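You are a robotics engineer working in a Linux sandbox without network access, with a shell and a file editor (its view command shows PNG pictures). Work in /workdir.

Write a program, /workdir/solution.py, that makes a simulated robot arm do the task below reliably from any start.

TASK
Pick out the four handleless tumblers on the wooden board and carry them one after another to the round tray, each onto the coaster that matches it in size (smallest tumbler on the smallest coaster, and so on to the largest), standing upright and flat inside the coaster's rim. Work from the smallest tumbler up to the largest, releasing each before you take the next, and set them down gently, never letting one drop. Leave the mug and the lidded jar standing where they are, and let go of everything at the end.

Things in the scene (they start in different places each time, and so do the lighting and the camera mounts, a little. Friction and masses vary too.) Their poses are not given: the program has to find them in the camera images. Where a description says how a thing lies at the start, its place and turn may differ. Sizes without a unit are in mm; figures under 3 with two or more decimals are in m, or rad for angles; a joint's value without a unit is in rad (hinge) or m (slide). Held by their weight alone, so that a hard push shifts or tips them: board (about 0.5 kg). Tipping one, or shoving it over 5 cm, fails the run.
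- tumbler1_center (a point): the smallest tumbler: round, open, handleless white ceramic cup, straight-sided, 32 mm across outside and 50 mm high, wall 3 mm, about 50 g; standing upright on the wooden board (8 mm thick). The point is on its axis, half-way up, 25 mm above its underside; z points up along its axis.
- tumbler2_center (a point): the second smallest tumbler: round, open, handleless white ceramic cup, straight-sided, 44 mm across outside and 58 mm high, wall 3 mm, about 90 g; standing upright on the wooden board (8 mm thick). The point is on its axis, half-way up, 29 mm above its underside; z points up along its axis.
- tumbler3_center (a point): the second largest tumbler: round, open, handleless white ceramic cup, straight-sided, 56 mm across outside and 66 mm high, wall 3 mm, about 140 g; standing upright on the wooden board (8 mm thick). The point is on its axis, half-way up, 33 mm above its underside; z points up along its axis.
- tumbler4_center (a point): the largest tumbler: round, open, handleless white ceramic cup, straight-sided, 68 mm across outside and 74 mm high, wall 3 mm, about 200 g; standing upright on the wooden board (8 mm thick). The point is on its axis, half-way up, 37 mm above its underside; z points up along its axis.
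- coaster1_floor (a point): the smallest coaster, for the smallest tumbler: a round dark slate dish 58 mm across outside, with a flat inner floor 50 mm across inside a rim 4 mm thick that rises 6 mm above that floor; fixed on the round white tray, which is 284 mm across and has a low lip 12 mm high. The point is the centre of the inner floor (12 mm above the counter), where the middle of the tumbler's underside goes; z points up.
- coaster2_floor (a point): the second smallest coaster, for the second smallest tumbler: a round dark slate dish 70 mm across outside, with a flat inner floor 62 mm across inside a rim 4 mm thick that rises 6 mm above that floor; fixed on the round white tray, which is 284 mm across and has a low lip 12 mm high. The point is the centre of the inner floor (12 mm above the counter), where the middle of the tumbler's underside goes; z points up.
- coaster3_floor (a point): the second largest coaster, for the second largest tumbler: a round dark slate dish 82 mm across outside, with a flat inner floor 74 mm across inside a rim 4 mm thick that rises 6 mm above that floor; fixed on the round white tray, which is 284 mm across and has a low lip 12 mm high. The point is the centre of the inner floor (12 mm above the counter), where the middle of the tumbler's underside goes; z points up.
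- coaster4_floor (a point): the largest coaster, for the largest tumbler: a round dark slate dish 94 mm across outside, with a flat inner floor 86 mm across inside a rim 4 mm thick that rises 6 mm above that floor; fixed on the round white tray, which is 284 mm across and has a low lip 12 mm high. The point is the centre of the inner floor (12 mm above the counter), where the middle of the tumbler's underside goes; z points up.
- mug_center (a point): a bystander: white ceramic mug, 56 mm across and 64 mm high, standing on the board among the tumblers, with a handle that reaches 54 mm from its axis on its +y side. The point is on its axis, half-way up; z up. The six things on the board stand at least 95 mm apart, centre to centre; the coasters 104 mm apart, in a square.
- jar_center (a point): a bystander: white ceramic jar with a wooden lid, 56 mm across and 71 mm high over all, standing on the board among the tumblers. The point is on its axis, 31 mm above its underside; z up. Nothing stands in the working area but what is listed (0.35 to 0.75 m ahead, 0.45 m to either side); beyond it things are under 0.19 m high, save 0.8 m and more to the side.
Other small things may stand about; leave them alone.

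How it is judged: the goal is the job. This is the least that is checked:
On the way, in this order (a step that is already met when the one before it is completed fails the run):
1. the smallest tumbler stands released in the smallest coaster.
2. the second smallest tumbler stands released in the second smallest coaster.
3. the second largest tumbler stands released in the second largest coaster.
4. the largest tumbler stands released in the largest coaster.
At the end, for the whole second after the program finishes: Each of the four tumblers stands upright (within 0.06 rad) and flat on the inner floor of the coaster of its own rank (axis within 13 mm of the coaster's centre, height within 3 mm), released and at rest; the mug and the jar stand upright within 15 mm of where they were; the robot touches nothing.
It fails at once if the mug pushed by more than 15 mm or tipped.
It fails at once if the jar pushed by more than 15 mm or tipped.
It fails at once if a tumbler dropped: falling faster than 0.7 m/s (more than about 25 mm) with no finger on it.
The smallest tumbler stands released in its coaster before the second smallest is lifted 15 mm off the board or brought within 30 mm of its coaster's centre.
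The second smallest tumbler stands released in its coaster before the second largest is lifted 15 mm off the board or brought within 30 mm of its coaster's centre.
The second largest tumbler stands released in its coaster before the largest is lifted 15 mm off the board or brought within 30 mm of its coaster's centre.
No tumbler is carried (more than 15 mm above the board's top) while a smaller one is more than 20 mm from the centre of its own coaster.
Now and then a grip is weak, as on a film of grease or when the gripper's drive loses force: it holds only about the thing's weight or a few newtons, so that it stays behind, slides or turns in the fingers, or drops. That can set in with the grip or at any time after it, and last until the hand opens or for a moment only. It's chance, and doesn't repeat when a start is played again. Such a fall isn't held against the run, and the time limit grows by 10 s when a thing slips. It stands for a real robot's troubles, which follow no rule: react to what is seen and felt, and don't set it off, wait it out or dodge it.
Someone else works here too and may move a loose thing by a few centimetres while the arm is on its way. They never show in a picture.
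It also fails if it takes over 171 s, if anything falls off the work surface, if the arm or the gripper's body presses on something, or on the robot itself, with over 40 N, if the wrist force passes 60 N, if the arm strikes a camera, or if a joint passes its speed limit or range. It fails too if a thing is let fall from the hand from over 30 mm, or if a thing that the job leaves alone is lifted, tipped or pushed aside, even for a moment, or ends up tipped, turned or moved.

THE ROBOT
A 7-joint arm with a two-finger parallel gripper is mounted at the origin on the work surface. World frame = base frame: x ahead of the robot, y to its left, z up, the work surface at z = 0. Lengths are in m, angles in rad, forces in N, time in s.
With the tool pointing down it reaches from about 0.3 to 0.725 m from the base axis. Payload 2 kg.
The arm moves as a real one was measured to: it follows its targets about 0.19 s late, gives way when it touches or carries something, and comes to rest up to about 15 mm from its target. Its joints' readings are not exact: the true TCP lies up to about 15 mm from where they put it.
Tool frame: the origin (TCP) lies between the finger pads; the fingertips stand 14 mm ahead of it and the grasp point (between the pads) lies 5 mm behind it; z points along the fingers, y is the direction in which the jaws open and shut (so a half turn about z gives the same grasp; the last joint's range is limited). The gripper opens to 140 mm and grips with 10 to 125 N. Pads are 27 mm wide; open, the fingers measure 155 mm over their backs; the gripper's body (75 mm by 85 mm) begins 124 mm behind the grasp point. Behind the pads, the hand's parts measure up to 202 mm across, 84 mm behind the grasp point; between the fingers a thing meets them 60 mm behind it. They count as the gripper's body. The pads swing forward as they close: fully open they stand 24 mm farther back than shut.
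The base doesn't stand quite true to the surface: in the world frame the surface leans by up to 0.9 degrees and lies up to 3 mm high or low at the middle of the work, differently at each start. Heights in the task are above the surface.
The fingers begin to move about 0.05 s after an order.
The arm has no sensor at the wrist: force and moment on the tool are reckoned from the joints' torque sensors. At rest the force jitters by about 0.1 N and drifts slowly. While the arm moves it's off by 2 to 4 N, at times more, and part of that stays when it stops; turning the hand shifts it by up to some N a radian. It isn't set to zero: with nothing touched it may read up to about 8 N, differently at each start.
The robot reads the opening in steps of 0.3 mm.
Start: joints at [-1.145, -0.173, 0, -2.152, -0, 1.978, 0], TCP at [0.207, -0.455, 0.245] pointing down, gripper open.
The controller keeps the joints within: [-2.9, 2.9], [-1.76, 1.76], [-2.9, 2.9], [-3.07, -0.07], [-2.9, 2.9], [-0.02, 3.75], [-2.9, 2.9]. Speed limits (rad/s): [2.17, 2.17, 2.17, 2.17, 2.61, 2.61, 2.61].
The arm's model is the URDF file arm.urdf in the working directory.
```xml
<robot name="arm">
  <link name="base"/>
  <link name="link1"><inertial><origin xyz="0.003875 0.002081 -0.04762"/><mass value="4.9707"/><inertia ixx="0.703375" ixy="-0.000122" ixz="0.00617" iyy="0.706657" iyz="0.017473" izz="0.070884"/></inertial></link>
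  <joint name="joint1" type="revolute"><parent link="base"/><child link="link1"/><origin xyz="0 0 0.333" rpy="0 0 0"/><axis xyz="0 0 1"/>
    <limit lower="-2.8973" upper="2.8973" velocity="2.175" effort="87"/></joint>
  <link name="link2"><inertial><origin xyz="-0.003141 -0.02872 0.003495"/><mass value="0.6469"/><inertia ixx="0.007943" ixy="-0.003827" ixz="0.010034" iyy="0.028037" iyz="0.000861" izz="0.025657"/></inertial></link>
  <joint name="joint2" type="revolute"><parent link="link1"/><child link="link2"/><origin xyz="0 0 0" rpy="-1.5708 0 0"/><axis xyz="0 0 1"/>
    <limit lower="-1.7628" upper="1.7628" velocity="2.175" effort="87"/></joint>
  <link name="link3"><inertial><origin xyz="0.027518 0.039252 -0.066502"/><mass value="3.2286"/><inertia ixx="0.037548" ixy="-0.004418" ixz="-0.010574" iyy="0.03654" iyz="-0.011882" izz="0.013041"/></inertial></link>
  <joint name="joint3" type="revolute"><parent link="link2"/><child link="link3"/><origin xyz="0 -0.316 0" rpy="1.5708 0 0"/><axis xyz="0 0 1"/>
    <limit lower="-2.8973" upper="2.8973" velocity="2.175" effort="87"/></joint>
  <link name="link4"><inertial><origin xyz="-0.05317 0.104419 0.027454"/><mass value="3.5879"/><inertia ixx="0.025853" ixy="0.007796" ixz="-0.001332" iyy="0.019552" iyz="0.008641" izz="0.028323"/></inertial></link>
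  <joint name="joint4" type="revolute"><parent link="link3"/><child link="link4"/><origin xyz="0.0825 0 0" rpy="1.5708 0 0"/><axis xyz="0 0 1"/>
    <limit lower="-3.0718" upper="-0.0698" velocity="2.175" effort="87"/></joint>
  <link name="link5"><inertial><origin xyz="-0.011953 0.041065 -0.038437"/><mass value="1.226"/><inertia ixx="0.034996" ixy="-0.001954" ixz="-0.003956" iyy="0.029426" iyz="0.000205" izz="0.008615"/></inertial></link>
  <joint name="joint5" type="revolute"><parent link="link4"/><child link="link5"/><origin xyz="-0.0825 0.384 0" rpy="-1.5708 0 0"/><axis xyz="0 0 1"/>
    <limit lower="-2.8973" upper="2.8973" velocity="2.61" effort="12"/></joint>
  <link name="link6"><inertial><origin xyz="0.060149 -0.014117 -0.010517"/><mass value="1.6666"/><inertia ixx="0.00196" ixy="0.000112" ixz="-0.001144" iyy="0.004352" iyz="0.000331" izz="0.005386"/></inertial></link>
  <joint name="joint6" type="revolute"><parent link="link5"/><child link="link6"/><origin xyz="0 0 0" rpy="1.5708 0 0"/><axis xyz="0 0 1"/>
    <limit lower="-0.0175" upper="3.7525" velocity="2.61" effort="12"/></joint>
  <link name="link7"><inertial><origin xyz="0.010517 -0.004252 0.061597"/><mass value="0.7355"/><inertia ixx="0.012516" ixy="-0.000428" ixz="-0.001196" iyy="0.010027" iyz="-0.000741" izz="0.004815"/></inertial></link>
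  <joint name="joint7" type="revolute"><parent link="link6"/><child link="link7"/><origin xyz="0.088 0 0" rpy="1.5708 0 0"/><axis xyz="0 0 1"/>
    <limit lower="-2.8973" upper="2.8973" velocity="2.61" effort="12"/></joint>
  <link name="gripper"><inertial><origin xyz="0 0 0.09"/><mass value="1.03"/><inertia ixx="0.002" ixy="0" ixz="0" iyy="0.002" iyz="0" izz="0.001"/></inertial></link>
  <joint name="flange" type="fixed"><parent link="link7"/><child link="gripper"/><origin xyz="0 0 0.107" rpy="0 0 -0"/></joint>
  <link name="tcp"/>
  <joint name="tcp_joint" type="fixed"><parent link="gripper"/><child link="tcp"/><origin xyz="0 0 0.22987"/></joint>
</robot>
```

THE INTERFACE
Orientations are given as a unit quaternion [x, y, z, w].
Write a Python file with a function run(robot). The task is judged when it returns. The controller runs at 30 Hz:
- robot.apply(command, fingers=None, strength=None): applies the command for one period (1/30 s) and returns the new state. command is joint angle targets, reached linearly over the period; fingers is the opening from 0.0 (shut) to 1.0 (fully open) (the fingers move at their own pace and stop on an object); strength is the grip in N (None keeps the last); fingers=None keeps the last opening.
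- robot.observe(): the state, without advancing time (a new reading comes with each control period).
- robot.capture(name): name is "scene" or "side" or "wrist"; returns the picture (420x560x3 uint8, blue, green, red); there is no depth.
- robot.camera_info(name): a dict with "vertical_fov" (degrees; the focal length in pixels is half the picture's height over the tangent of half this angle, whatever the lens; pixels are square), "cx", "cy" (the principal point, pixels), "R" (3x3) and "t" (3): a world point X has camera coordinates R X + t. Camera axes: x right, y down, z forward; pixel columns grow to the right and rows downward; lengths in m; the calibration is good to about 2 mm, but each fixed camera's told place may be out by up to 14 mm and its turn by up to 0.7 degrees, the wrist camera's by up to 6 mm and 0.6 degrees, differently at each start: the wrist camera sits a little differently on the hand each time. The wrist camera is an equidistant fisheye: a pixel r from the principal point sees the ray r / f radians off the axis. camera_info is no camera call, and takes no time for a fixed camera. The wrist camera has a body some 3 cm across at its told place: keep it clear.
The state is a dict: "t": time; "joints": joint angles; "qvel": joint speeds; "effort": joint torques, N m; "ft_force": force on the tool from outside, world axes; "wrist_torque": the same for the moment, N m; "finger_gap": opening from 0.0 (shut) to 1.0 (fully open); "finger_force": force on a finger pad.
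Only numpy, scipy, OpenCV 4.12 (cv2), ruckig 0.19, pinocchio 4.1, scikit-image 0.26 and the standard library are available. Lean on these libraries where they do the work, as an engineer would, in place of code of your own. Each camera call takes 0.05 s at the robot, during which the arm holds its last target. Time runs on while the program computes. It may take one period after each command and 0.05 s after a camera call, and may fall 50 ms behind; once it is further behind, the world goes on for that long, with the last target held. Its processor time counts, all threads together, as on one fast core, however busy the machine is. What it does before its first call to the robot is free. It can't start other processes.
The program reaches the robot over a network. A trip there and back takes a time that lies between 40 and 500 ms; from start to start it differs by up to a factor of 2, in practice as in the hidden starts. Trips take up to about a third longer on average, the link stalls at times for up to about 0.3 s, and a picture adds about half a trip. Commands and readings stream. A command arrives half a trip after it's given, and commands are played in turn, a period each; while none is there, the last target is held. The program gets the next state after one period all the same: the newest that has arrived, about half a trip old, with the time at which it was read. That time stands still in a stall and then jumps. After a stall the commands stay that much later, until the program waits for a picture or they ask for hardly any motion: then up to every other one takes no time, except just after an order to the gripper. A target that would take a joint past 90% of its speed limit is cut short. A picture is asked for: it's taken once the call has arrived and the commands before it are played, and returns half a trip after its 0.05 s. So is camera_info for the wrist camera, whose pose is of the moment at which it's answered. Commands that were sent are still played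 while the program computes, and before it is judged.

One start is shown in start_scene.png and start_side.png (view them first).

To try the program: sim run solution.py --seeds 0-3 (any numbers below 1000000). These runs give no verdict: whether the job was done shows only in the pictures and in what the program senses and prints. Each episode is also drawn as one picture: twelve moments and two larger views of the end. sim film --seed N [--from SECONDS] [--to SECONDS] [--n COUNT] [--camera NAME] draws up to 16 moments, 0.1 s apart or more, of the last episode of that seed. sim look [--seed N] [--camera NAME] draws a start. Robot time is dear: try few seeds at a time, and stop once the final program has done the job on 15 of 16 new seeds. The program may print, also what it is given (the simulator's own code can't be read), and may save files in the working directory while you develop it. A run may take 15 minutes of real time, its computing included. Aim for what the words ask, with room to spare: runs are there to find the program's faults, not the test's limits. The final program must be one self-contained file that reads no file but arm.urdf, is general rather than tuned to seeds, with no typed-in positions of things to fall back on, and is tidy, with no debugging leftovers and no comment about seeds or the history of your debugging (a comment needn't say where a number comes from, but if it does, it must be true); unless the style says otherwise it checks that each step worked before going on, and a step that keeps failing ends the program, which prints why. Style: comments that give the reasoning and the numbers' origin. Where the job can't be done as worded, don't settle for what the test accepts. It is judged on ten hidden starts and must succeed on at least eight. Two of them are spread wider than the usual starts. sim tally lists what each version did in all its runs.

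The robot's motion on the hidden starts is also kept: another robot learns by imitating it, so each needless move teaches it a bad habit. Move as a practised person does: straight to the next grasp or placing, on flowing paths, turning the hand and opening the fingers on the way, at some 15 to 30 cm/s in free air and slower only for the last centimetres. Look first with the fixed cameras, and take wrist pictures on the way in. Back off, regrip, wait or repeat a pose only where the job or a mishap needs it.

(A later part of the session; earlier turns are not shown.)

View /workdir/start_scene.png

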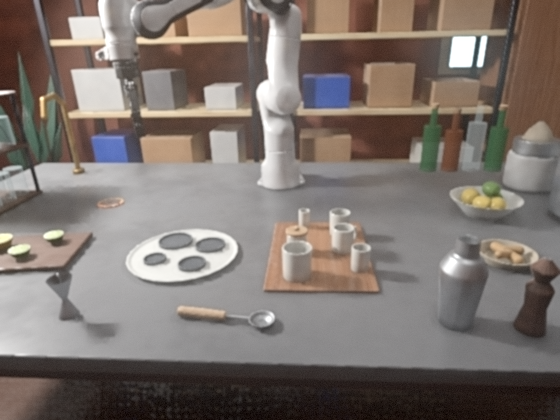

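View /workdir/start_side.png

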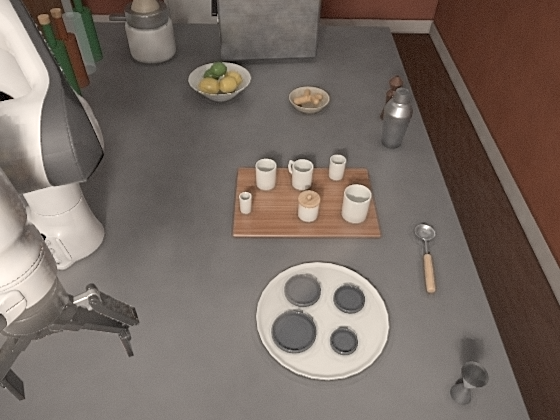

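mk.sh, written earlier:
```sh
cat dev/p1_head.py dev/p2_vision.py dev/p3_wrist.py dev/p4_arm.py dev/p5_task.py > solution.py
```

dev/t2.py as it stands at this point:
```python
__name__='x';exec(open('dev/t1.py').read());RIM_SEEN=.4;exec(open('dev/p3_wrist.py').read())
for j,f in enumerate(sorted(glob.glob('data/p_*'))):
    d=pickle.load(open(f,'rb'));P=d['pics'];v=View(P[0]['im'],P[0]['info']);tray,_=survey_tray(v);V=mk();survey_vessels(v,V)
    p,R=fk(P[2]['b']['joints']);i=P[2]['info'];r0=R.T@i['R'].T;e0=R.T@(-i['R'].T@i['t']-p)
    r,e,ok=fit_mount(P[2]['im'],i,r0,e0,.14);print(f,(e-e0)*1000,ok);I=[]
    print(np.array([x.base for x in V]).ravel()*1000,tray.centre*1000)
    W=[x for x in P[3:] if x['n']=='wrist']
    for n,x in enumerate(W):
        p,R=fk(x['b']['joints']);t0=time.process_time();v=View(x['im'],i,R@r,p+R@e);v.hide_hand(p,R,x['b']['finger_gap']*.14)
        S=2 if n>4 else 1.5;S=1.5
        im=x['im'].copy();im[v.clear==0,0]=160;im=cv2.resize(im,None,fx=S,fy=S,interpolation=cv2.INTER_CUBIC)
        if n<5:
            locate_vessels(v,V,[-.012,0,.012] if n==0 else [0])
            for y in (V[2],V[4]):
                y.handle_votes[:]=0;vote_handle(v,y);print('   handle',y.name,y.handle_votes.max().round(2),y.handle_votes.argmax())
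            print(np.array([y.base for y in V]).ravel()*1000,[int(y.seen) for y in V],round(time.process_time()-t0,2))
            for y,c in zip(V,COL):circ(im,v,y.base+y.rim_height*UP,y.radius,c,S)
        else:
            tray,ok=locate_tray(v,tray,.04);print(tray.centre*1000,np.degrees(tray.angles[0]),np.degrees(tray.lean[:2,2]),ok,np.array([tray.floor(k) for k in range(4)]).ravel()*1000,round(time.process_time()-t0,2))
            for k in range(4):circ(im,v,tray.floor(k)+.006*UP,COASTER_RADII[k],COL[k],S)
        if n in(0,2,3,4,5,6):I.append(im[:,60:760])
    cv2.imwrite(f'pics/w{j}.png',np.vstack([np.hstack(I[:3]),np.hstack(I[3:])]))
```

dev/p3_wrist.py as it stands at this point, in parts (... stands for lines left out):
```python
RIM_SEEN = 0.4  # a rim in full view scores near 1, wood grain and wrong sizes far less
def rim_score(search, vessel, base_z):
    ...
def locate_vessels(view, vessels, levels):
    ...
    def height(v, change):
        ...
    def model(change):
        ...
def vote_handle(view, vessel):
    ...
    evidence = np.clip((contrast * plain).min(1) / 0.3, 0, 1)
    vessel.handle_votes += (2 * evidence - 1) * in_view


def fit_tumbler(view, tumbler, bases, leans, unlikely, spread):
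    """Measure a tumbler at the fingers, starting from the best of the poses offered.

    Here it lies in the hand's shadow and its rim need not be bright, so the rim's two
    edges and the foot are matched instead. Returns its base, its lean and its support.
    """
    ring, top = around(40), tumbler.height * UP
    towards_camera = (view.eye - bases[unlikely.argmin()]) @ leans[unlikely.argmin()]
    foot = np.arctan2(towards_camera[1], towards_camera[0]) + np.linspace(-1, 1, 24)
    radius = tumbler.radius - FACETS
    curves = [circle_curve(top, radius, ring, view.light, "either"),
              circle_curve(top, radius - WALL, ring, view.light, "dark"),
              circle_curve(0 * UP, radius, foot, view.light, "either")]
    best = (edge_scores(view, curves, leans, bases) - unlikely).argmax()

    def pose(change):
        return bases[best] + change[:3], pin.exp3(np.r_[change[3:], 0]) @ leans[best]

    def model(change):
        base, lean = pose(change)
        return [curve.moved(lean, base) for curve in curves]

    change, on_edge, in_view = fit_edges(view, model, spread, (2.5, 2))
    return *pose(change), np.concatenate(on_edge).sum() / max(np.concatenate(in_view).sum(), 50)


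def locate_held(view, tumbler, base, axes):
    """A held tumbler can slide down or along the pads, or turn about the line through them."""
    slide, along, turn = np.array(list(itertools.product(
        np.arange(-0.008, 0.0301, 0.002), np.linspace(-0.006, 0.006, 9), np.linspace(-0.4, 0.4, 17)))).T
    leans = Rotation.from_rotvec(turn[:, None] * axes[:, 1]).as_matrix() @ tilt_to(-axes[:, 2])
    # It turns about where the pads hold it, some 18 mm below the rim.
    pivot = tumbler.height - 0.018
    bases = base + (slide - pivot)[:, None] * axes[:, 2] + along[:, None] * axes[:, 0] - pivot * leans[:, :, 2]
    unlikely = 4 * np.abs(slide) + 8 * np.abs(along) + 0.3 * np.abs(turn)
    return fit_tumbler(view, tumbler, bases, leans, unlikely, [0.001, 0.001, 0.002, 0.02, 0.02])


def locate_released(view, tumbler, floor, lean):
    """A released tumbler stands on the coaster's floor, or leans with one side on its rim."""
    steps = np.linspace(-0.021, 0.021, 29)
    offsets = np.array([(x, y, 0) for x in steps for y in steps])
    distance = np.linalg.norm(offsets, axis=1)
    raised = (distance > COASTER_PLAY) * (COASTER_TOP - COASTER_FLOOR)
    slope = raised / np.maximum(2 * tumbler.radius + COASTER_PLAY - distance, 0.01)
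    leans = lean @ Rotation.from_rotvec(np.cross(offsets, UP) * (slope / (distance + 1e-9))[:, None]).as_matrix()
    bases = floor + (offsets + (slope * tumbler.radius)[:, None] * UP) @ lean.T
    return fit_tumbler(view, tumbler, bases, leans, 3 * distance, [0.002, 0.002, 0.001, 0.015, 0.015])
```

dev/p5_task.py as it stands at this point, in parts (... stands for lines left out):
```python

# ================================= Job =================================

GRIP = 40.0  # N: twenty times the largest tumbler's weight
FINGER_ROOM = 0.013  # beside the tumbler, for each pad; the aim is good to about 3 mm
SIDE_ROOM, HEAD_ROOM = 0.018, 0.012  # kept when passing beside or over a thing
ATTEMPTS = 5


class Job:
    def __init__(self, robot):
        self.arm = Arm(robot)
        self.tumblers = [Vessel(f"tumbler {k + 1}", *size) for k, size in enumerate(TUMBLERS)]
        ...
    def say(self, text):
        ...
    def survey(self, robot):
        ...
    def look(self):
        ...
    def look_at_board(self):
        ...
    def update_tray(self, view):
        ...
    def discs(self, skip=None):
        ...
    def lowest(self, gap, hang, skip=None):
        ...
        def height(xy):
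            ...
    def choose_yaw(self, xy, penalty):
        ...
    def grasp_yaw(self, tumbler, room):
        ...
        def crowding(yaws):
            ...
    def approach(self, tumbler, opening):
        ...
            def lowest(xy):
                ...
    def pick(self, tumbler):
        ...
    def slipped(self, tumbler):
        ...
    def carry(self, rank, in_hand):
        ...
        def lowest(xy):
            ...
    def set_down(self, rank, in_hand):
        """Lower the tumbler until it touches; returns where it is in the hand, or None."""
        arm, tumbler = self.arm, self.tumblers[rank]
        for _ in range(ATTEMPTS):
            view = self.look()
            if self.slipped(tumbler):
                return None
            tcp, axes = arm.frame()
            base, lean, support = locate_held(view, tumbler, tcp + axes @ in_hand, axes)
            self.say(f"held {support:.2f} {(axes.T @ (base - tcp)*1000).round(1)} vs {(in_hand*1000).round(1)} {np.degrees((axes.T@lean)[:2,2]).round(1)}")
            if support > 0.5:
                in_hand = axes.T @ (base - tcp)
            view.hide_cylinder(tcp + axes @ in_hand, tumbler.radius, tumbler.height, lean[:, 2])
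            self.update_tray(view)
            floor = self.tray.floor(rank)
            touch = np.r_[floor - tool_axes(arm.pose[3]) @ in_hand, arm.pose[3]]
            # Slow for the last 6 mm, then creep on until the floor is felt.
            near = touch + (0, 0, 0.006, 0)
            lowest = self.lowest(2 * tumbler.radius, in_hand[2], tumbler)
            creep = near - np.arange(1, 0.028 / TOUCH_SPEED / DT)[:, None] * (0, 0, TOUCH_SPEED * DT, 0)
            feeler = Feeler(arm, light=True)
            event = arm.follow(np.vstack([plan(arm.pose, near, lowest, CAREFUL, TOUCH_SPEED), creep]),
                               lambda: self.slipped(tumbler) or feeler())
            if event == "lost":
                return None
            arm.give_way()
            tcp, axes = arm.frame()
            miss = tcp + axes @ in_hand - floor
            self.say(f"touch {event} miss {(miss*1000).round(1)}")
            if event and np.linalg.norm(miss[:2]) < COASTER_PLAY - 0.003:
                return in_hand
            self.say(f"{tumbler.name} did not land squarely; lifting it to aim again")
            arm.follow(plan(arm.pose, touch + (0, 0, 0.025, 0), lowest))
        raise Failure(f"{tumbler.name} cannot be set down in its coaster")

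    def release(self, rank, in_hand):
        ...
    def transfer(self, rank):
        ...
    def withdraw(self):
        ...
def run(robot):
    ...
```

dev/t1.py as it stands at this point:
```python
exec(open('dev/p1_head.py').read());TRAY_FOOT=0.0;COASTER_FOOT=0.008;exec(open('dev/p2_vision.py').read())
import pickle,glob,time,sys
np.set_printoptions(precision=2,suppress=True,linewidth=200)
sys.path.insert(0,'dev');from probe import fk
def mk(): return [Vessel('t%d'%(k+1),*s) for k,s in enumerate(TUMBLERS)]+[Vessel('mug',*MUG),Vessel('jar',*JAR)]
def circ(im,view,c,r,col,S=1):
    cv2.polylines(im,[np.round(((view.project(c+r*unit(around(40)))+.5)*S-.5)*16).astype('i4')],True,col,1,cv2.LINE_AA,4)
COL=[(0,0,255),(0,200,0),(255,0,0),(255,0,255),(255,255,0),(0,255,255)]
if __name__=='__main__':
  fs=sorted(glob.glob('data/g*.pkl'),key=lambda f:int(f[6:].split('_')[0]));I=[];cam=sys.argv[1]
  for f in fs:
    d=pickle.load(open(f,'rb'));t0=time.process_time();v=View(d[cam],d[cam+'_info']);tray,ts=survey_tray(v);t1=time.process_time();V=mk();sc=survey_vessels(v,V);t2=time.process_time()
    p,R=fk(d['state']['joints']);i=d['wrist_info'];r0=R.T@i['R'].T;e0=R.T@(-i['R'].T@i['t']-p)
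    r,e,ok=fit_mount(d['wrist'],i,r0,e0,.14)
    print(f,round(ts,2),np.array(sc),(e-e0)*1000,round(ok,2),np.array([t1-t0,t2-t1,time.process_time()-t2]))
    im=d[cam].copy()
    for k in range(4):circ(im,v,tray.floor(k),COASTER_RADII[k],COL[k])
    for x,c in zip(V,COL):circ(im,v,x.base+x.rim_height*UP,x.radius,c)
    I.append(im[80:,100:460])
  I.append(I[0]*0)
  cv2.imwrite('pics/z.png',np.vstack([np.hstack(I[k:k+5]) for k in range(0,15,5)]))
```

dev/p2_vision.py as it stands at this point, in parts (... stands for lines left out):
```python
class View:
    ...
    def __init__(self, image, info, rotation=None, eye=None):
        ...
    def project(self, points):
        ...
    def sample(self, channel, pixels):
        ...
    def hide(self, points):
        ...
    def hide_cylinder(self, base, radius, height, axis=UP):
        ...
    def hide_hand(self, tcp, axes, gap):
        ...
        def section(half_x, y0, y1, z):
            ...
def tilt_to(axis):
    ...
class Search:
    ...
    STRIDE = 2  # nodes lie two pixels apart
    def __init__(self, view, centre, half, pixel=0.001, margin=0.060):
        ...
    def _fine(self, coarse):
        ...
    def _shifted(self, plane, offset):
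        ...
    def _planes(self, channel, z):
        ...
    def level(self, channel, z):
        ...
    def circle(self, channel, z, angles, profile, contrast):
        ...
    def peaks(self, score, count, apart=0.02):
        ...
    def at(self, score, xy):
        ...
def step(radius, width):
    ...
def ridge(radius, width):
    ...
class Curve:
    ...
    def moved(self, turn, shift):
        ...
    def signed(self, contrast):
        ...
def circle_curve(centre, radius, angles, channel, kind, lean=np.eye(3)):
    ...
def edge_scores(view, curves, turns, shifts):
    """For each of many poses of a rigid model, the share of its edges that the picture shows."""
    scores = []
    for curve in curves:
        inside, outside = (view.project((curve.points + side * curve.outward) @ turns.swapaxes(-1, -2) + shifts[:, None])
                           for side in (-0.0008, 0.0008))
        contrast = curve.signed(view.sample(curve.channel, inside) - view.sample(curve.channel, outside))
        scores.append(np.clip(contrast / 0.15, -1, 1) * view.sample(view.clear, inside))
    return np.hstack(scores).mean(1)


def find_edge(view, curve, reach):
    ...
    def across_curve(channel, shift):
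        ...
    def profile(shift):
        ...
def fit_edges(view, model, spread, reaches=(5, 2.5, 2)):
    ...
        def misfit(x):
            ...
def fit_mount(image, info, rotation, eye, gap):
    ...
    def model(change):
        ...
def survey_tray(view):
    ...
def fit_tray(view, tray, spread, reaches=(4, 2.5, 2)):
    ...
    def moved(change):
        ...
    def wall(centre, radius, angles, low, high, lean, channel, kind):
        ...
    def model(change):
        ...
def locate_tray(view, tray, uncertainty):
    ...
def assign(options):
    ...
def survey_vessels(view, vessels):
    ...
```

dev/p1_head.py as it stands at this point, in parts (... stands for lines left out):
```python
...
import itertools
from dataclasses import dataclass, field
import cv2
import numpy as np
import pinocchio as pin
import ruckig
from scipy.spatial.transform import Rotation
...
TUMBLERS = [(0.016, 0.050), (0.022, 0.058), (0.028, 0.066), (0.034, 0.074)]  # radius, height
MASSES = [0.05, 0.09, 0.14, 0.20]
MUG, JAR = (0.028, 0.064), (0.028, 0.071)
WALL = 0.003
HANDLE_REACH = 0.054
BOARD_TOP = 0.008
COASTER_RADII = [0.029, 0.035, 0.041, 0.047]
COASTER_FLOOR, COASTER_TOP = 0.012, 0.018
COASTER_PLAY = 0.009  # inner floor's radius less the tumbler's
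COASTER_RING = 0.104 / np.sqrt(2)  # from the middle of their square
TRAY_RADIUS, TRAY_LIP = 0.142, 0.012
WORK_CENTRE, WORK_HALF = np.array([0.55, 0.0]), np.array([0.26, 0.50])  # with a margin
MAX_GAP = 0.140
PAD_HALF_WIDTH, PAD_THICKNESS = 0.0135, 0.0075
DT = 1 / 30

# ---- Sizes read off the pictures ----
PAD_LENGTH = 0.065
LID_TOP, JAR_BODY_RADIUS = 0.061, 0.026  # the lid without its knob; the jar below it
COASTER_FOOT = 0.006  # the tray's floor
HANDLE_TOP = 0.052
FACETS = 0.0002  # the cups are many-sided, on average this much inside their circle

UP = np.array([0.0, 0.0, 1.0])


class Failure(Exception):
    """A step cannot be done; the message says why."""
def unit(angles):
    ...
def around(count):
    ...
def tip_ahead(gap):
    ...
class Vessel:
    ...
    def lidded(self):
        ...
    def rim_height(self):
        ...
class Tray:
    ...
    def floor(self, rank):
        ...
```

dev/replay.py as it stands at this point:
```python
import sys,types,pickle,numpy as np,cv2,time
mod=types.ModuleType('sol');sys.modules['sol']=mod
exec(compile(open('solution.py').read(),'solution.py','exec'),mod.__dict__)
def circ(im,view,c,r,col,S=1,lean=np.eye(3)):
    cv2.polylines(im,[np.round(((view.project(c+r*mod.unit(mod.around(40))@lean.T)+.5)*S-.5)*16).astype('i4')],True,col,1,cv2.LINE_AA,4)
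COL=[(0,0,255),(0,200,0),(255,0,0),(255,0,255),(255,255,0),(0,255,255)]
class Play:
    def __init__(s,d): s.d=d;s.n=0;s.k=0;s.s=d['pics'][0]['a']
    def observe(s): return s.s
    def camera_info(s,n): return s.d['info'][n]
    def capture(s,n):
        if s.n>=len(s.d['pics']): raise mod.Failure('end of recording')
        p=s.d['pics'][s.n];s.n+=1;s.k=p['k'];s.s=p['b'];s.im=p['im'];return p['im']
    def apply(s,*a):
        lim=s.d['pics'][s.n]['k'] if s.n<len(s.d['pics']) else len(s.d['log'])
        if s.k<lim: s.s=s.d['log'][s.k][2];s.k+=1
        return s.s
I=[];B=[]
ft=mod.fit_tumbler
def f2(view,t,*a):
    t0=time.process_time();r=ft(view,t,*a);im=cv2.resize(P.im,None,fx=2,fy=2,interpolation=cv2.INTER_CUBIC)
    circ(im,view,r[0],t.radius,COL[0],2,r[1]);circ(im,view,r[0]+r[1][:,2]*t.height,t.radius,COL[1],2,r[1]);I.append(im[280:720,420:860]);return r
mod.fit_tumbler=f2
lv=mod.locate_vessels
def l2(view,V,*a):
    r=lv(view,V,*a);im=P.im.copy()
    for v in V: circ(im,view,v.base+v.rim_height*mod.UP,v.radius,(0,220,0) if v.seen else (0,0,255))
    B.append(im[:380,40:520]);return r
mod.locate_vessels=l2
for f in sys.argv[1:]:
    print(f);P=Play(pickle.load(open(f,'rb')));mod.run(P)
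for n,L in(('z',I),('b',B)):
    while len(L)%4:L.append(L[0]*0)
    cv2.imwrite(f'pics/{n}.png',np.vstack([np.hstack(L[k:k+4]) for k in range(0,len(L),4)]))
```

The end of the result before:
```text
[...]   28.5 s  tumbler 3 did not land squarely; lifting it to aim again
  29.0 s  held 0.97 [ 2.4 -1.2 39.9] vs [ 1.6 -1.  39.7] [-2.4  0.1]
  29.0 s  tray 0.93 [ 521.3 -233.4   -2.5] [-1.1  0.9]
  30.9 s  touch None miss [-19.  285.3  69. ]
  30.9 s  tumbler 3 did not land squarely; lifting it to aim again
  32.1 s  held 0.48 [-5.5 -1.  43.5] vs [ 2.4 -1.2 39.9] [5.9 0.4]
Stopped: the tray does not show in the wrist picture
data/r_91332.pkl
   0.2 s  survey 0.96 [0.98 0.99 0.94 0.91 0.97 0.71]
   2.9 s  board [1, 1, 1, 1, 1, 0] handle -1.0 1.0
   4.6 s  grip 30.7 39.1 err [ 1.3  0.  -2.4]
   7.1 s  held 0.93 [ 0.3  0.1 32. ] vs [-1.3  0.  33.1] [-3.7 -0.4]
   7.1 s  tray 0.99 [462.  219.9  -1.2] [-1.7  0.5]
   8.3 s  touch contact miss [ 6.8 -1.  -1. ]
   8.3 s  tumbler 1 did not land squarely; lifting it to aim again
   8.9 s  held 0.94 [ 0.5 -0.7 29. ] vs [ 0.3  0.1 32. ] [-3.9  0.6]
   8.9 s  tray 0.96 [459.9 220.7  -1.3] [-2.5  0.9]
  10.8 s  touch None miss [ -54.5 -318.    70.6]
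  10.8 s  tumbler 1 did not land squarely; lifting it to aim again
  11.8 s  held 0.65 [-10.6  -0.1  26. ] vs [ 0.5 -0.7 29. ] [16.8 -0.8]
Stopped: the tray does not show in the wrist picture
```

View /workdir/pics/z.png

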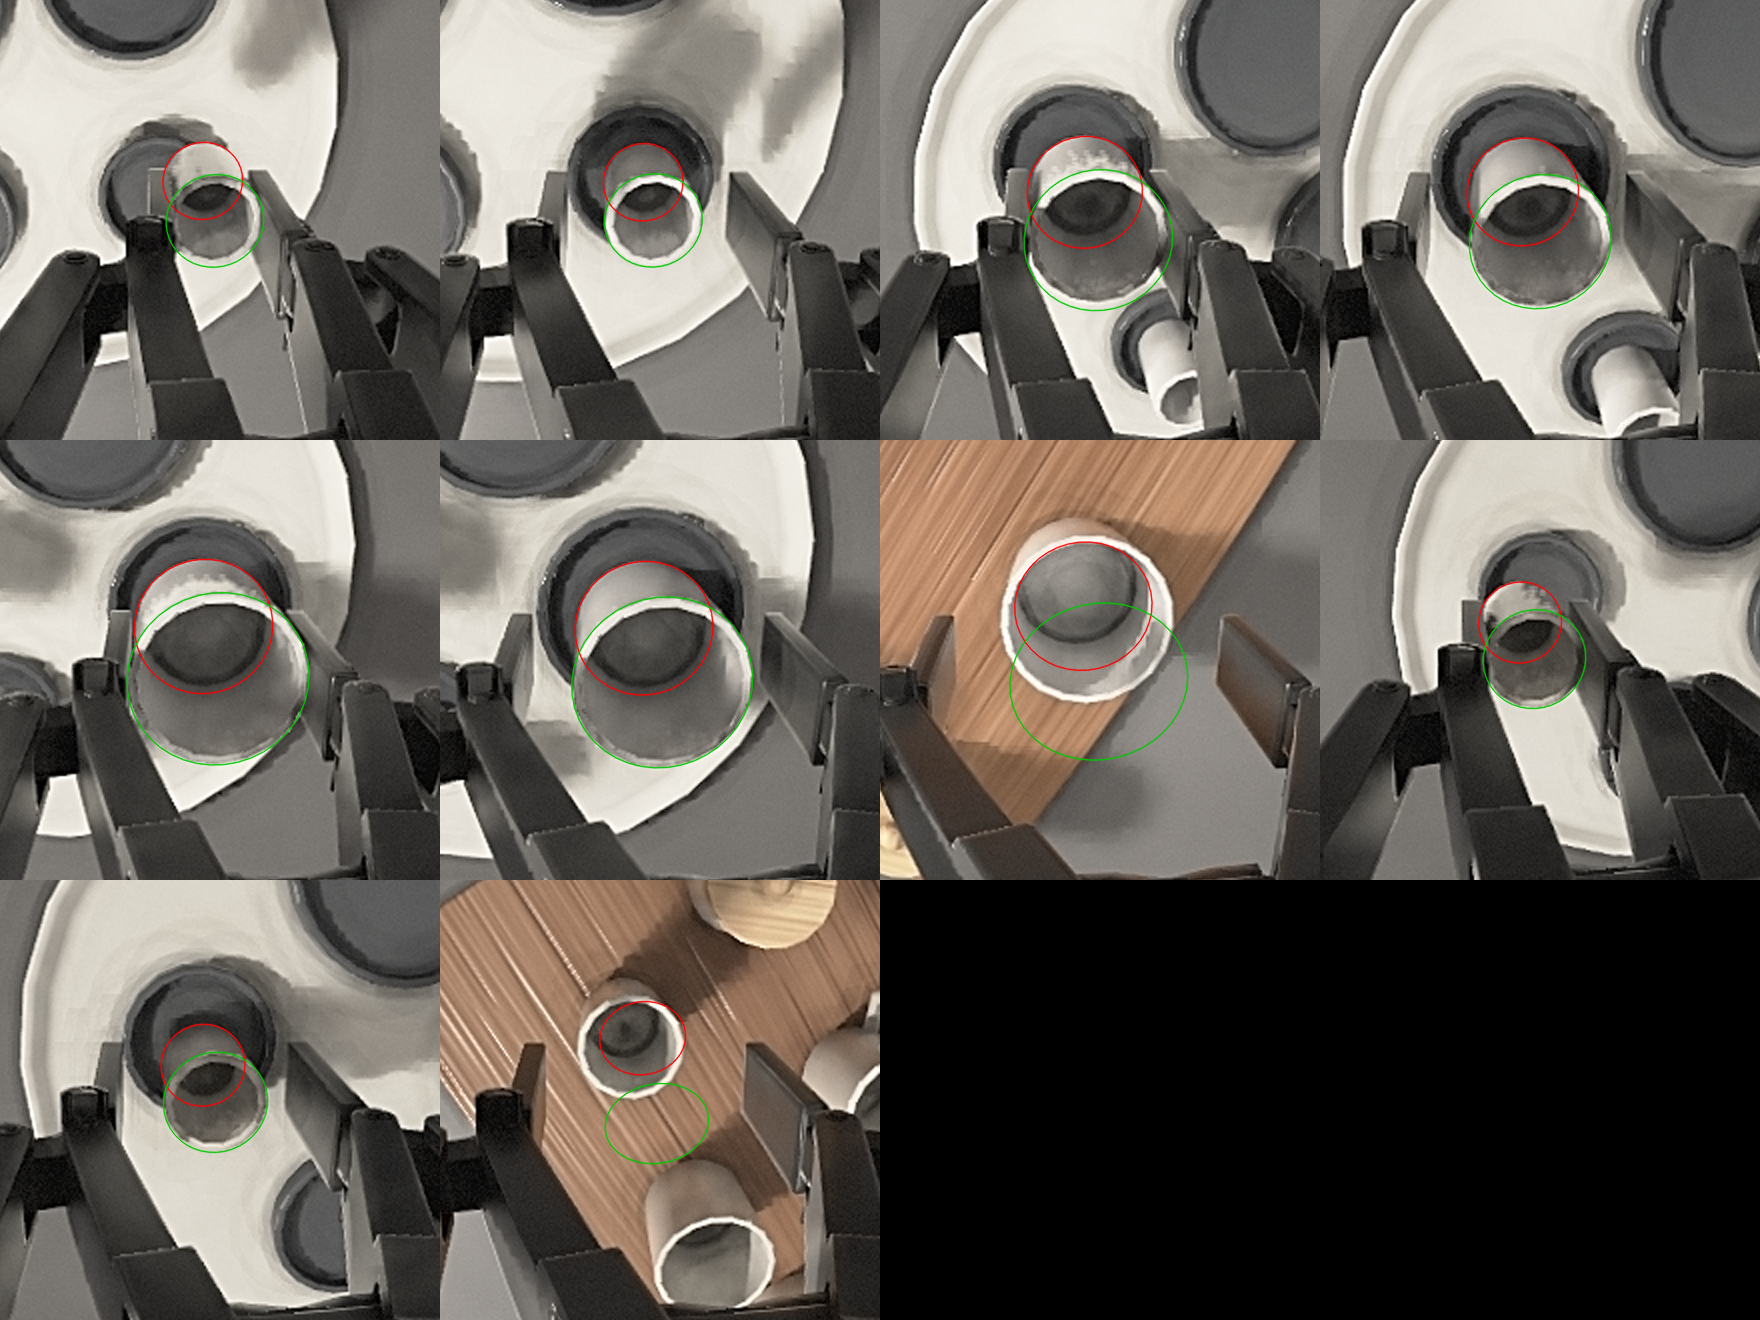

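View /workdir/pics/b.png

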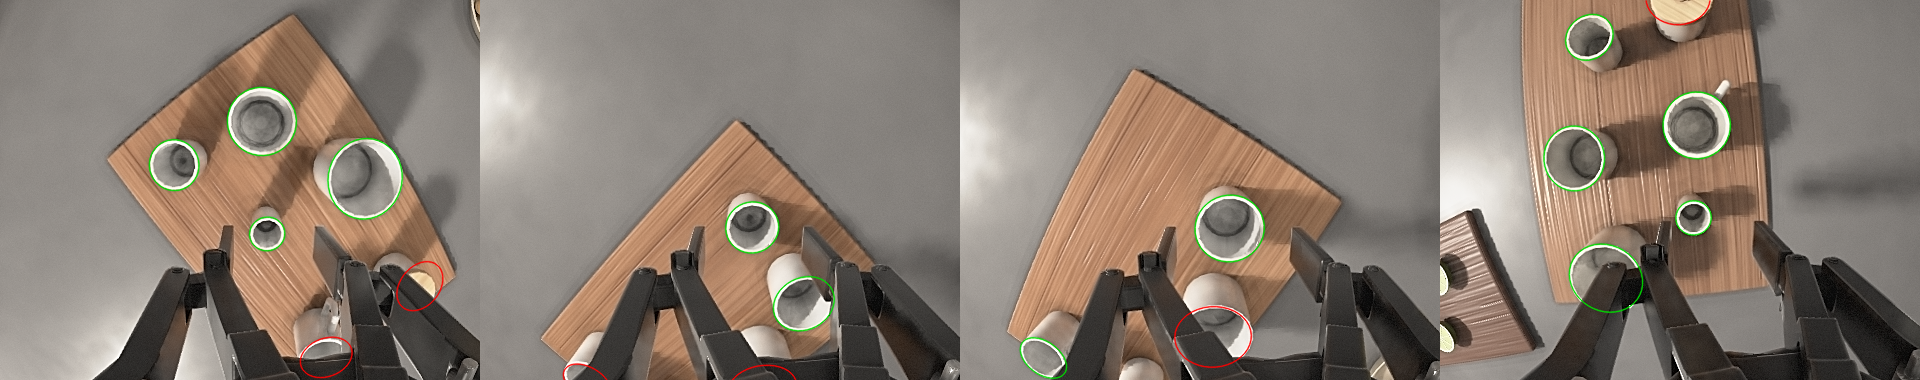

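```bash
cd /workdir; python - <<'E'
s=open('dev/p3_wrist.py').read()
a=s.index("    Here it lies in the hand's shadow");b=s.index("    best = (edge_scores")
s=s[:a]+'''    Here it lies in the hand's shadow and its rim need not be bright. What shows in any
    light is its outline (the foot and the far half of the rim) and the near half of the
    rim against the dark inside. Returns its base, its lean and the share of edges found.
    """
    towards_camera = (view.eye - bases[unlikely.argmin()]) @ leans[unlikely.argmin()]
    near = np.arctan2(towards_camera[1], towards_camera[0]) + np.linspace(-1.2, 1.2, 28)
    radius, top = tumbler.radius - FACETS, tumbler.height * UP
    curves = [circle_curve(0 * UP, radius, near, view.light, "either"),
              circle_curve(top, radius, near + np.pi, view.light, "either"),
              circle_curve(top, radius - WALL, near, view.light, "dark")]
'''+s[b:]
s=s.replace('''    unlikely = 4 * np.abs(slide) + 8 * np.abs(along) + 0.3 * np.abs(turn)
''','''    # Mostly it sits as it was picked up; a slip has to explain the picture clearly better.
    moved = 15 * np.abs(slide) + 30 * np.abs(along) + np.abs(turn)
    unlikely = np.minimum(moved, 0.1 + 0.15 * moved)
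''')
open('dev/p3_wrist.py','w').write(s)
s=open('dev/p5_task.py').read()
s=s.replace("< COASTER_PLAY - 0.003","< AIM_TOLERANCE").replace("ATTEMPTS = 5","AIM_TOLERANCE = COASTER_PLAY - 0.003  # leaves 3 mm for the error of measurement\nATTEMPTS = 5")
open('dev/p5_task.py','w').write(s)
E
sed -i 's/^I=\[\];B=\[\]/I=[];B=[];mod.AIM_TOLERANCE=1/' dev/replay.py
sh dev/mk.sh; OMP_NUM_THREADS=1 python dev/replay.py data/r_78363.pkl data/r_91332.pkl | grep -v 'tray\|grip'
```

View /workdir/pics/z.png

```text
data/r_78363.pkl
   0.2 s  survey 0.94 [0.92 0.95 0.94 0.93 0.96 0.67]
   4.1 s  board [1, 1, 1, 1, 0, 0] handle -1.0 0.0
   8.6 s  held 0.86 [ 0.7 -1.  47.6] vs [-2.3 -0.  33.6] [-1.5  0.2]
   9.9 s  touch contact miss [ 3.4 -3.6 -8. ]
  10.5 s  released 0.88 [ 8.4 -8.4]
  10.5 s  tumbler 1 released 10.3 mm from its coaster's centre [-7.5  7.   2.2]
  13.5 s  board [0, 1, 1, 0, 0, 0] handle 0.0 0.0
  18.2 s  board [1, 0, 0, 0, 0, 0] handle 0.0 0.0
  19.8 s  board [0, 0, 0, 0, 0, 0] handle 0.0 0.0
  23.3 s  board [0, 0, 1, 0, 1, 0] handle -1.0 0.0
  27.5 s  board [1, 0, 0, 0, 0, 0] handle -1.0 0.0
  29.0 s  board [0, 0, 0, 0, 0, 0] handle -1.0 0.0
  32.1 s  board [0, 0, 0, 1, 1, 0] handle -1.0 0.0
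  36.4 s  board [1, 0, 0, 0, 0, 0] handle -1.0 0.0
  38.2 s  board [1, 0, 0, 0, 0, 0] handle -1.0 0.0
Stopped: tumbler 1 was not placed in 5 attempts
data/r_91332.pkl
   0.2 s  survey 0.96 [0.98 0.99 0.94 0.91 0.97 0.71]
   2.9 s  board [1, 1, 1, 1, 1, 0] handle -1.0 1.0
   7.1 s  held 0.95 [ 0.4  0.1 32.2] vs [-1.3  0.  33.1] [-3.9 -0.5]
   8.3 s  touch contact miss [ 6.8 -0.9 -1.1]
   8.9 s  released 0.88 [-2.2 -0.2]
   8.9 s  tumbler 1 released 7.2 mm from its coaster's centre [ 7.2 -0.1  0. ]
  11.8 s  board [1, 1, 0, 1, 1] handle -1.0 2.0
  16.4 s  held 0.84 [ 0.3  0.2 30.3] vs [-1.4  0.  32.6] [-3.5  0. ]
  18.4 s  touch contact miss [12.6 -5.  10.1]
  18.9 s  released 0.75 [-7.7  5.5]
  18.9 s  tumbler 2 released 11.9 mm from its coaster's centre [ 9.8 -6.8  3.5]
  21.8 s  board [0, 1, 0, 1, 1] handle -1.0 3.0
  26.6 s  board [0, 0, 0, 0, 0] handle -1.0 3.0
  28.0 s  board [1, 0, 0, 0, 0] handle -1.0 3.0
  31.6 s  board [0, 0, 1, 1, 0] handle -1.0 3.0
  36.1 s  board [0, 0, 0, 0, 0] handle -1.0 3.0
Stopped: tumbler 2 is not to be seen
```

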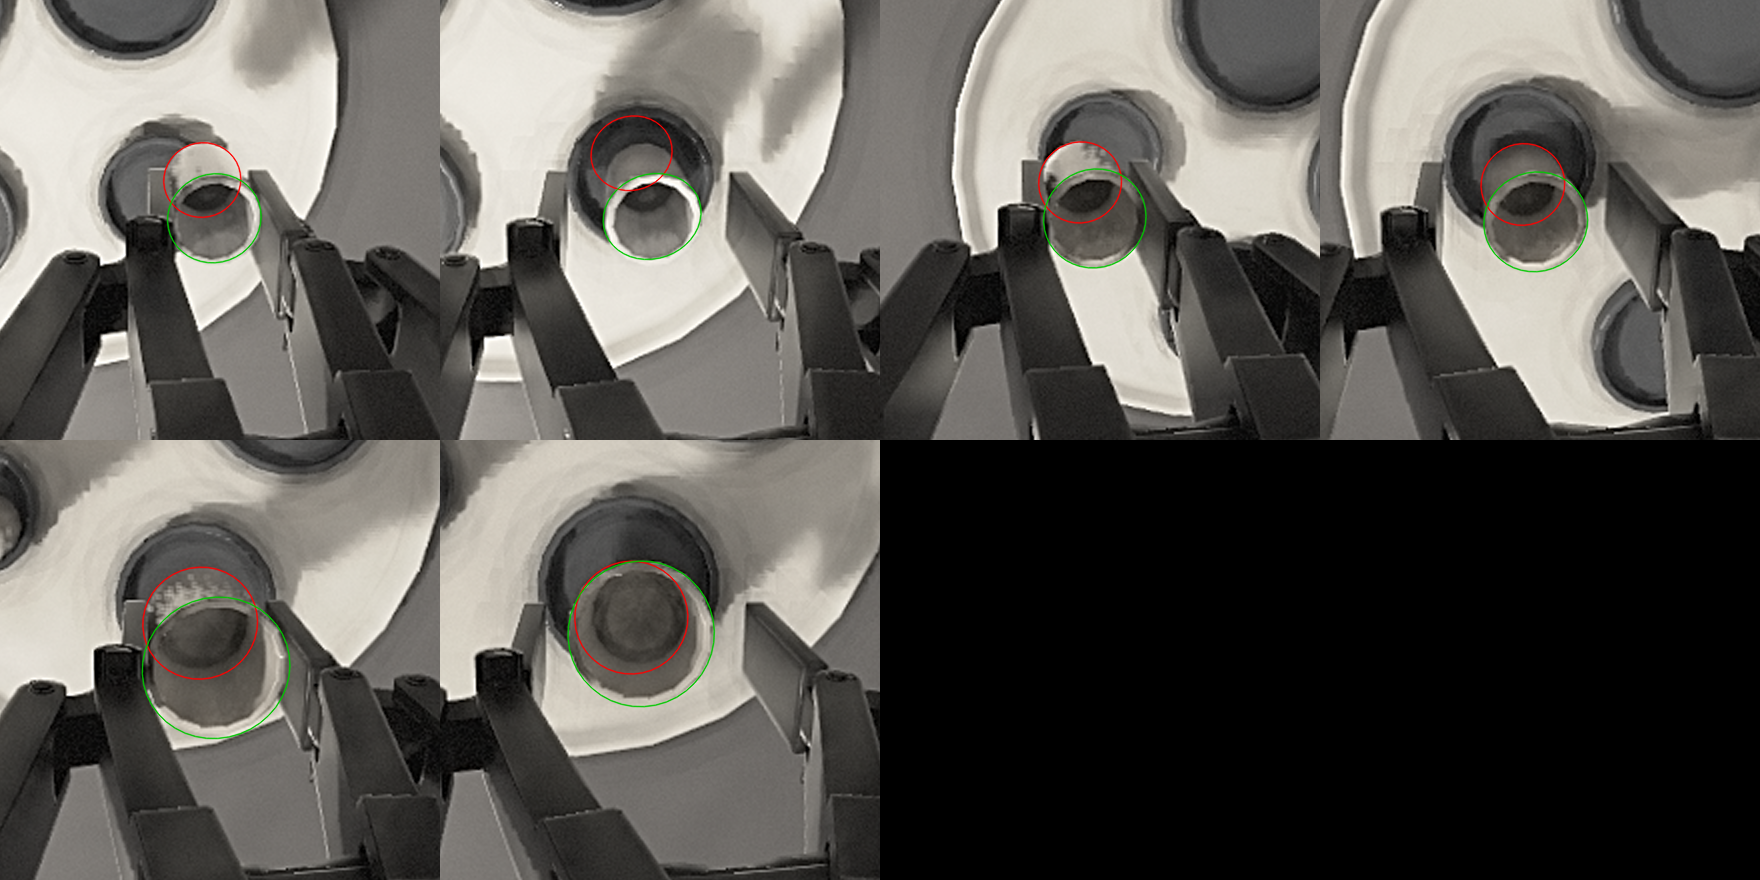

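```bash
cd /workdir; python - <<'E'
s=open('dev/p3_wrist.py').read()
a=s.index("    Here it lies in the hand's shadow");b=s.index("    def pose(change)")
s=s[:a]+'''    Here it lies in the hand's shadow and its rim need not be bright. What shows in any
    light is the foot against the coaster, the near rim against the dark inside, and the
    dark seam round its floor. Returns its base, its lean and the share of edges found.
    """
    towards_camera = (view.eye - bases[unlikely.argmin()]) @ leans[unlikely.argmin()]
    near = np.arctan2(towards_camera[1], towards_camera[0]) + np.linspace(-1.1, 1.1, 28)
    radius, top = tumbler.radius - FACETS, tumbler.height * UP
    curves = [circle_curve(0 * UP, radius, near, view.light, "bright"),
              circle_curve(top, radius - WALL, near, view.light, "dark"),
              circle_curve(CUP_FLOOR * UP, radius - WALL + 0.0005, near[4:-4] + np.pi, view.light, "dark")]
    # On the far rim, inner and outer edge look alike: good for the rough choice only.
    far_rim = [circle_curve(top, r, near[::3] + np.pi, view.light, "either") for r in (radius, radius - WALL)]
    best = (edge_scores(view, curves + far_rim, leans, bases) - unlikely).argmax()

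'''+s[b:]
s=s.replace("[0.001, 0.001, 0.002, 0.02, 0.02]","[0.0005, 0.0005, 0.0008, 0.01, 0.01]").replace("[0.002, 0.002, 0.001, 0.015, 0.015]","[0.001, 0.001, 0.0004, 0.008, 0.008]")
open('dev/p3_wrist.py','w').write(s)
s=open('dev/p2_vision.py').read()
s=s.replace("np.clip(contrast / 0.15, -1, 1)","np.clip(contrast / 0.15, -0.3, 1)")
open('dev/p2_vision.py','w').write(s)
s=open('dev/p1_head.py').read()
s=s.replace("HANDLE_TOP = 0.052\n","HANDLE_TOP, CUP_FLOOR = 0.052, 0.004\n")
open('dev/p1_head.py','w').write(s)
E
cat >> dev/replay.py <<'E'
E
sed -i 's/^for f in sys.argv/rel=mod.Job.release\nmod.Job.release=lambda *a: rel(*a) or True\nfor f in sys.argv/' dev/replay.py
sh dev/mk.sh; OMP_NUM_THREADS=1 python dev/replay.py data/r_78363.pkl data/r_91332.pkl | grep -v 'tray\|grip'
```

View /workdir/pics/z.png

```text
data/r_78363.pkl
   0.2 s  survey 0.94 [0.92 0.95 0.94 0.93 0.96 0.67]
   4.1 s  board [1, 1, 1, 1, 0, 0] handle -1.0 0.0
   8.6 s  held 0.99 [-2.2  0.1 40.1] vs [-2.3 -0.  33.6] [-0.3 -0. ]
   9.9 s  touch contact miss [ 1.2 -1.3 -0.5]
  10.5 s  released 0.95 [-0.2  0.2]
  10.5 s  tumbler 1 released 2.0 mm from its coaster's centre [ 1.1 -1.7 -0.1]
  13.5 s  board [1, 1, 0, 0, 0] handle 0.0 0.0
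  18.2 s  held 0.99 [ 1.2 -0.1 37.9] vs [-1.2 -0.  33.5] [-2.3  0.3]
  19.2 s  touch contact miss [ 6.7  1.6 -5.6]
  19.8 s  released 0.76 [-0.4  0.1]
  19.8 s  tumbler 2 released 5.3 mm from its coaster's centre [ 5.2  0.2 -0.1]
  23.3 s  board [1, 0, 1, 0] handle -1.0 0.0
  27.5 s  held 0.85 [ 0.7  0.  38.9] vs [-0.6 -0.  38.2] [-2.4  0.3]
  28.5 s  touch contact miss [5.9 1.5 2.2]
  29.0 s  released 0.96 [-0.4 -0.5]
  29.0 s  tumbler 3 released 6.9 mm from its coaster's centre [ 6.5  2.2 -0.2]
  32.1 s  board [1, 1, 0] handle -1.0 0.0
  36.4 s  held 1.00 [ 1.1 -0.5 47.4] vs [-1.8 -0.  44.7] [-2.6  0.4]
  37.6 s  touch contact miss [ 1.3  2.  -1. ]
  38.2 s  released 1.00 [-0.  -0.9]
  38.2 s  tumbler 4 released 1.9 mm from its coaster's centre [ 1.4  1.3 -0.3]
  39.1 s  done
data/r_91332.pkl
   0.2 s  survey 0.96 [0.98 0.99 0.94 0.91 0.97 0.71]
   2.9 s  board [1, 1, 1, 1, 1, 0] handle -1.0 1.0
   7.1 s  held 0.94 [ 0.1  0.  33.9] vs [-1.3  0.  33.1] [-3.2 -0.4]
   8.3 s  touch contact miss [ 6.6 -0.8 -2.9]
   8.9 s  released 0.76 [-0.4  0. ]
   8.9 s  tumbler 1 released 5.6 mm from its coaster's centre [ 5.5 -0.4  0. ]
  11.8 s  board [1, 1, 0, 1, 1] handle -1.0 2.0
  16.4 s  held 0.99 [ 2.1 -0.3 41. ] vs [-1.4  0.  32.6] [-2.7 -0.3]
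  18.4 s  touch None miss [14.3 -5.9 -0.6]
  18.4 s  tumbler 2 did not land squarely; lifting it to aim again
  18.9 s  held 0.72 [-2.5  0.  35.1] vs [ 2.1 -0.3 41. ] [ 2.9 -0.2]
  20.9 s  touch None miss [ -51.5 -417.2   63.7]
  20.9 s  tumbler 2 did not land squarely; lifting it to aim again
  21.8 s  held 0.46 [-2.1 -0.2 32.6] vs [-2.5  0.  35.1] [-0.2 -0.2]
```

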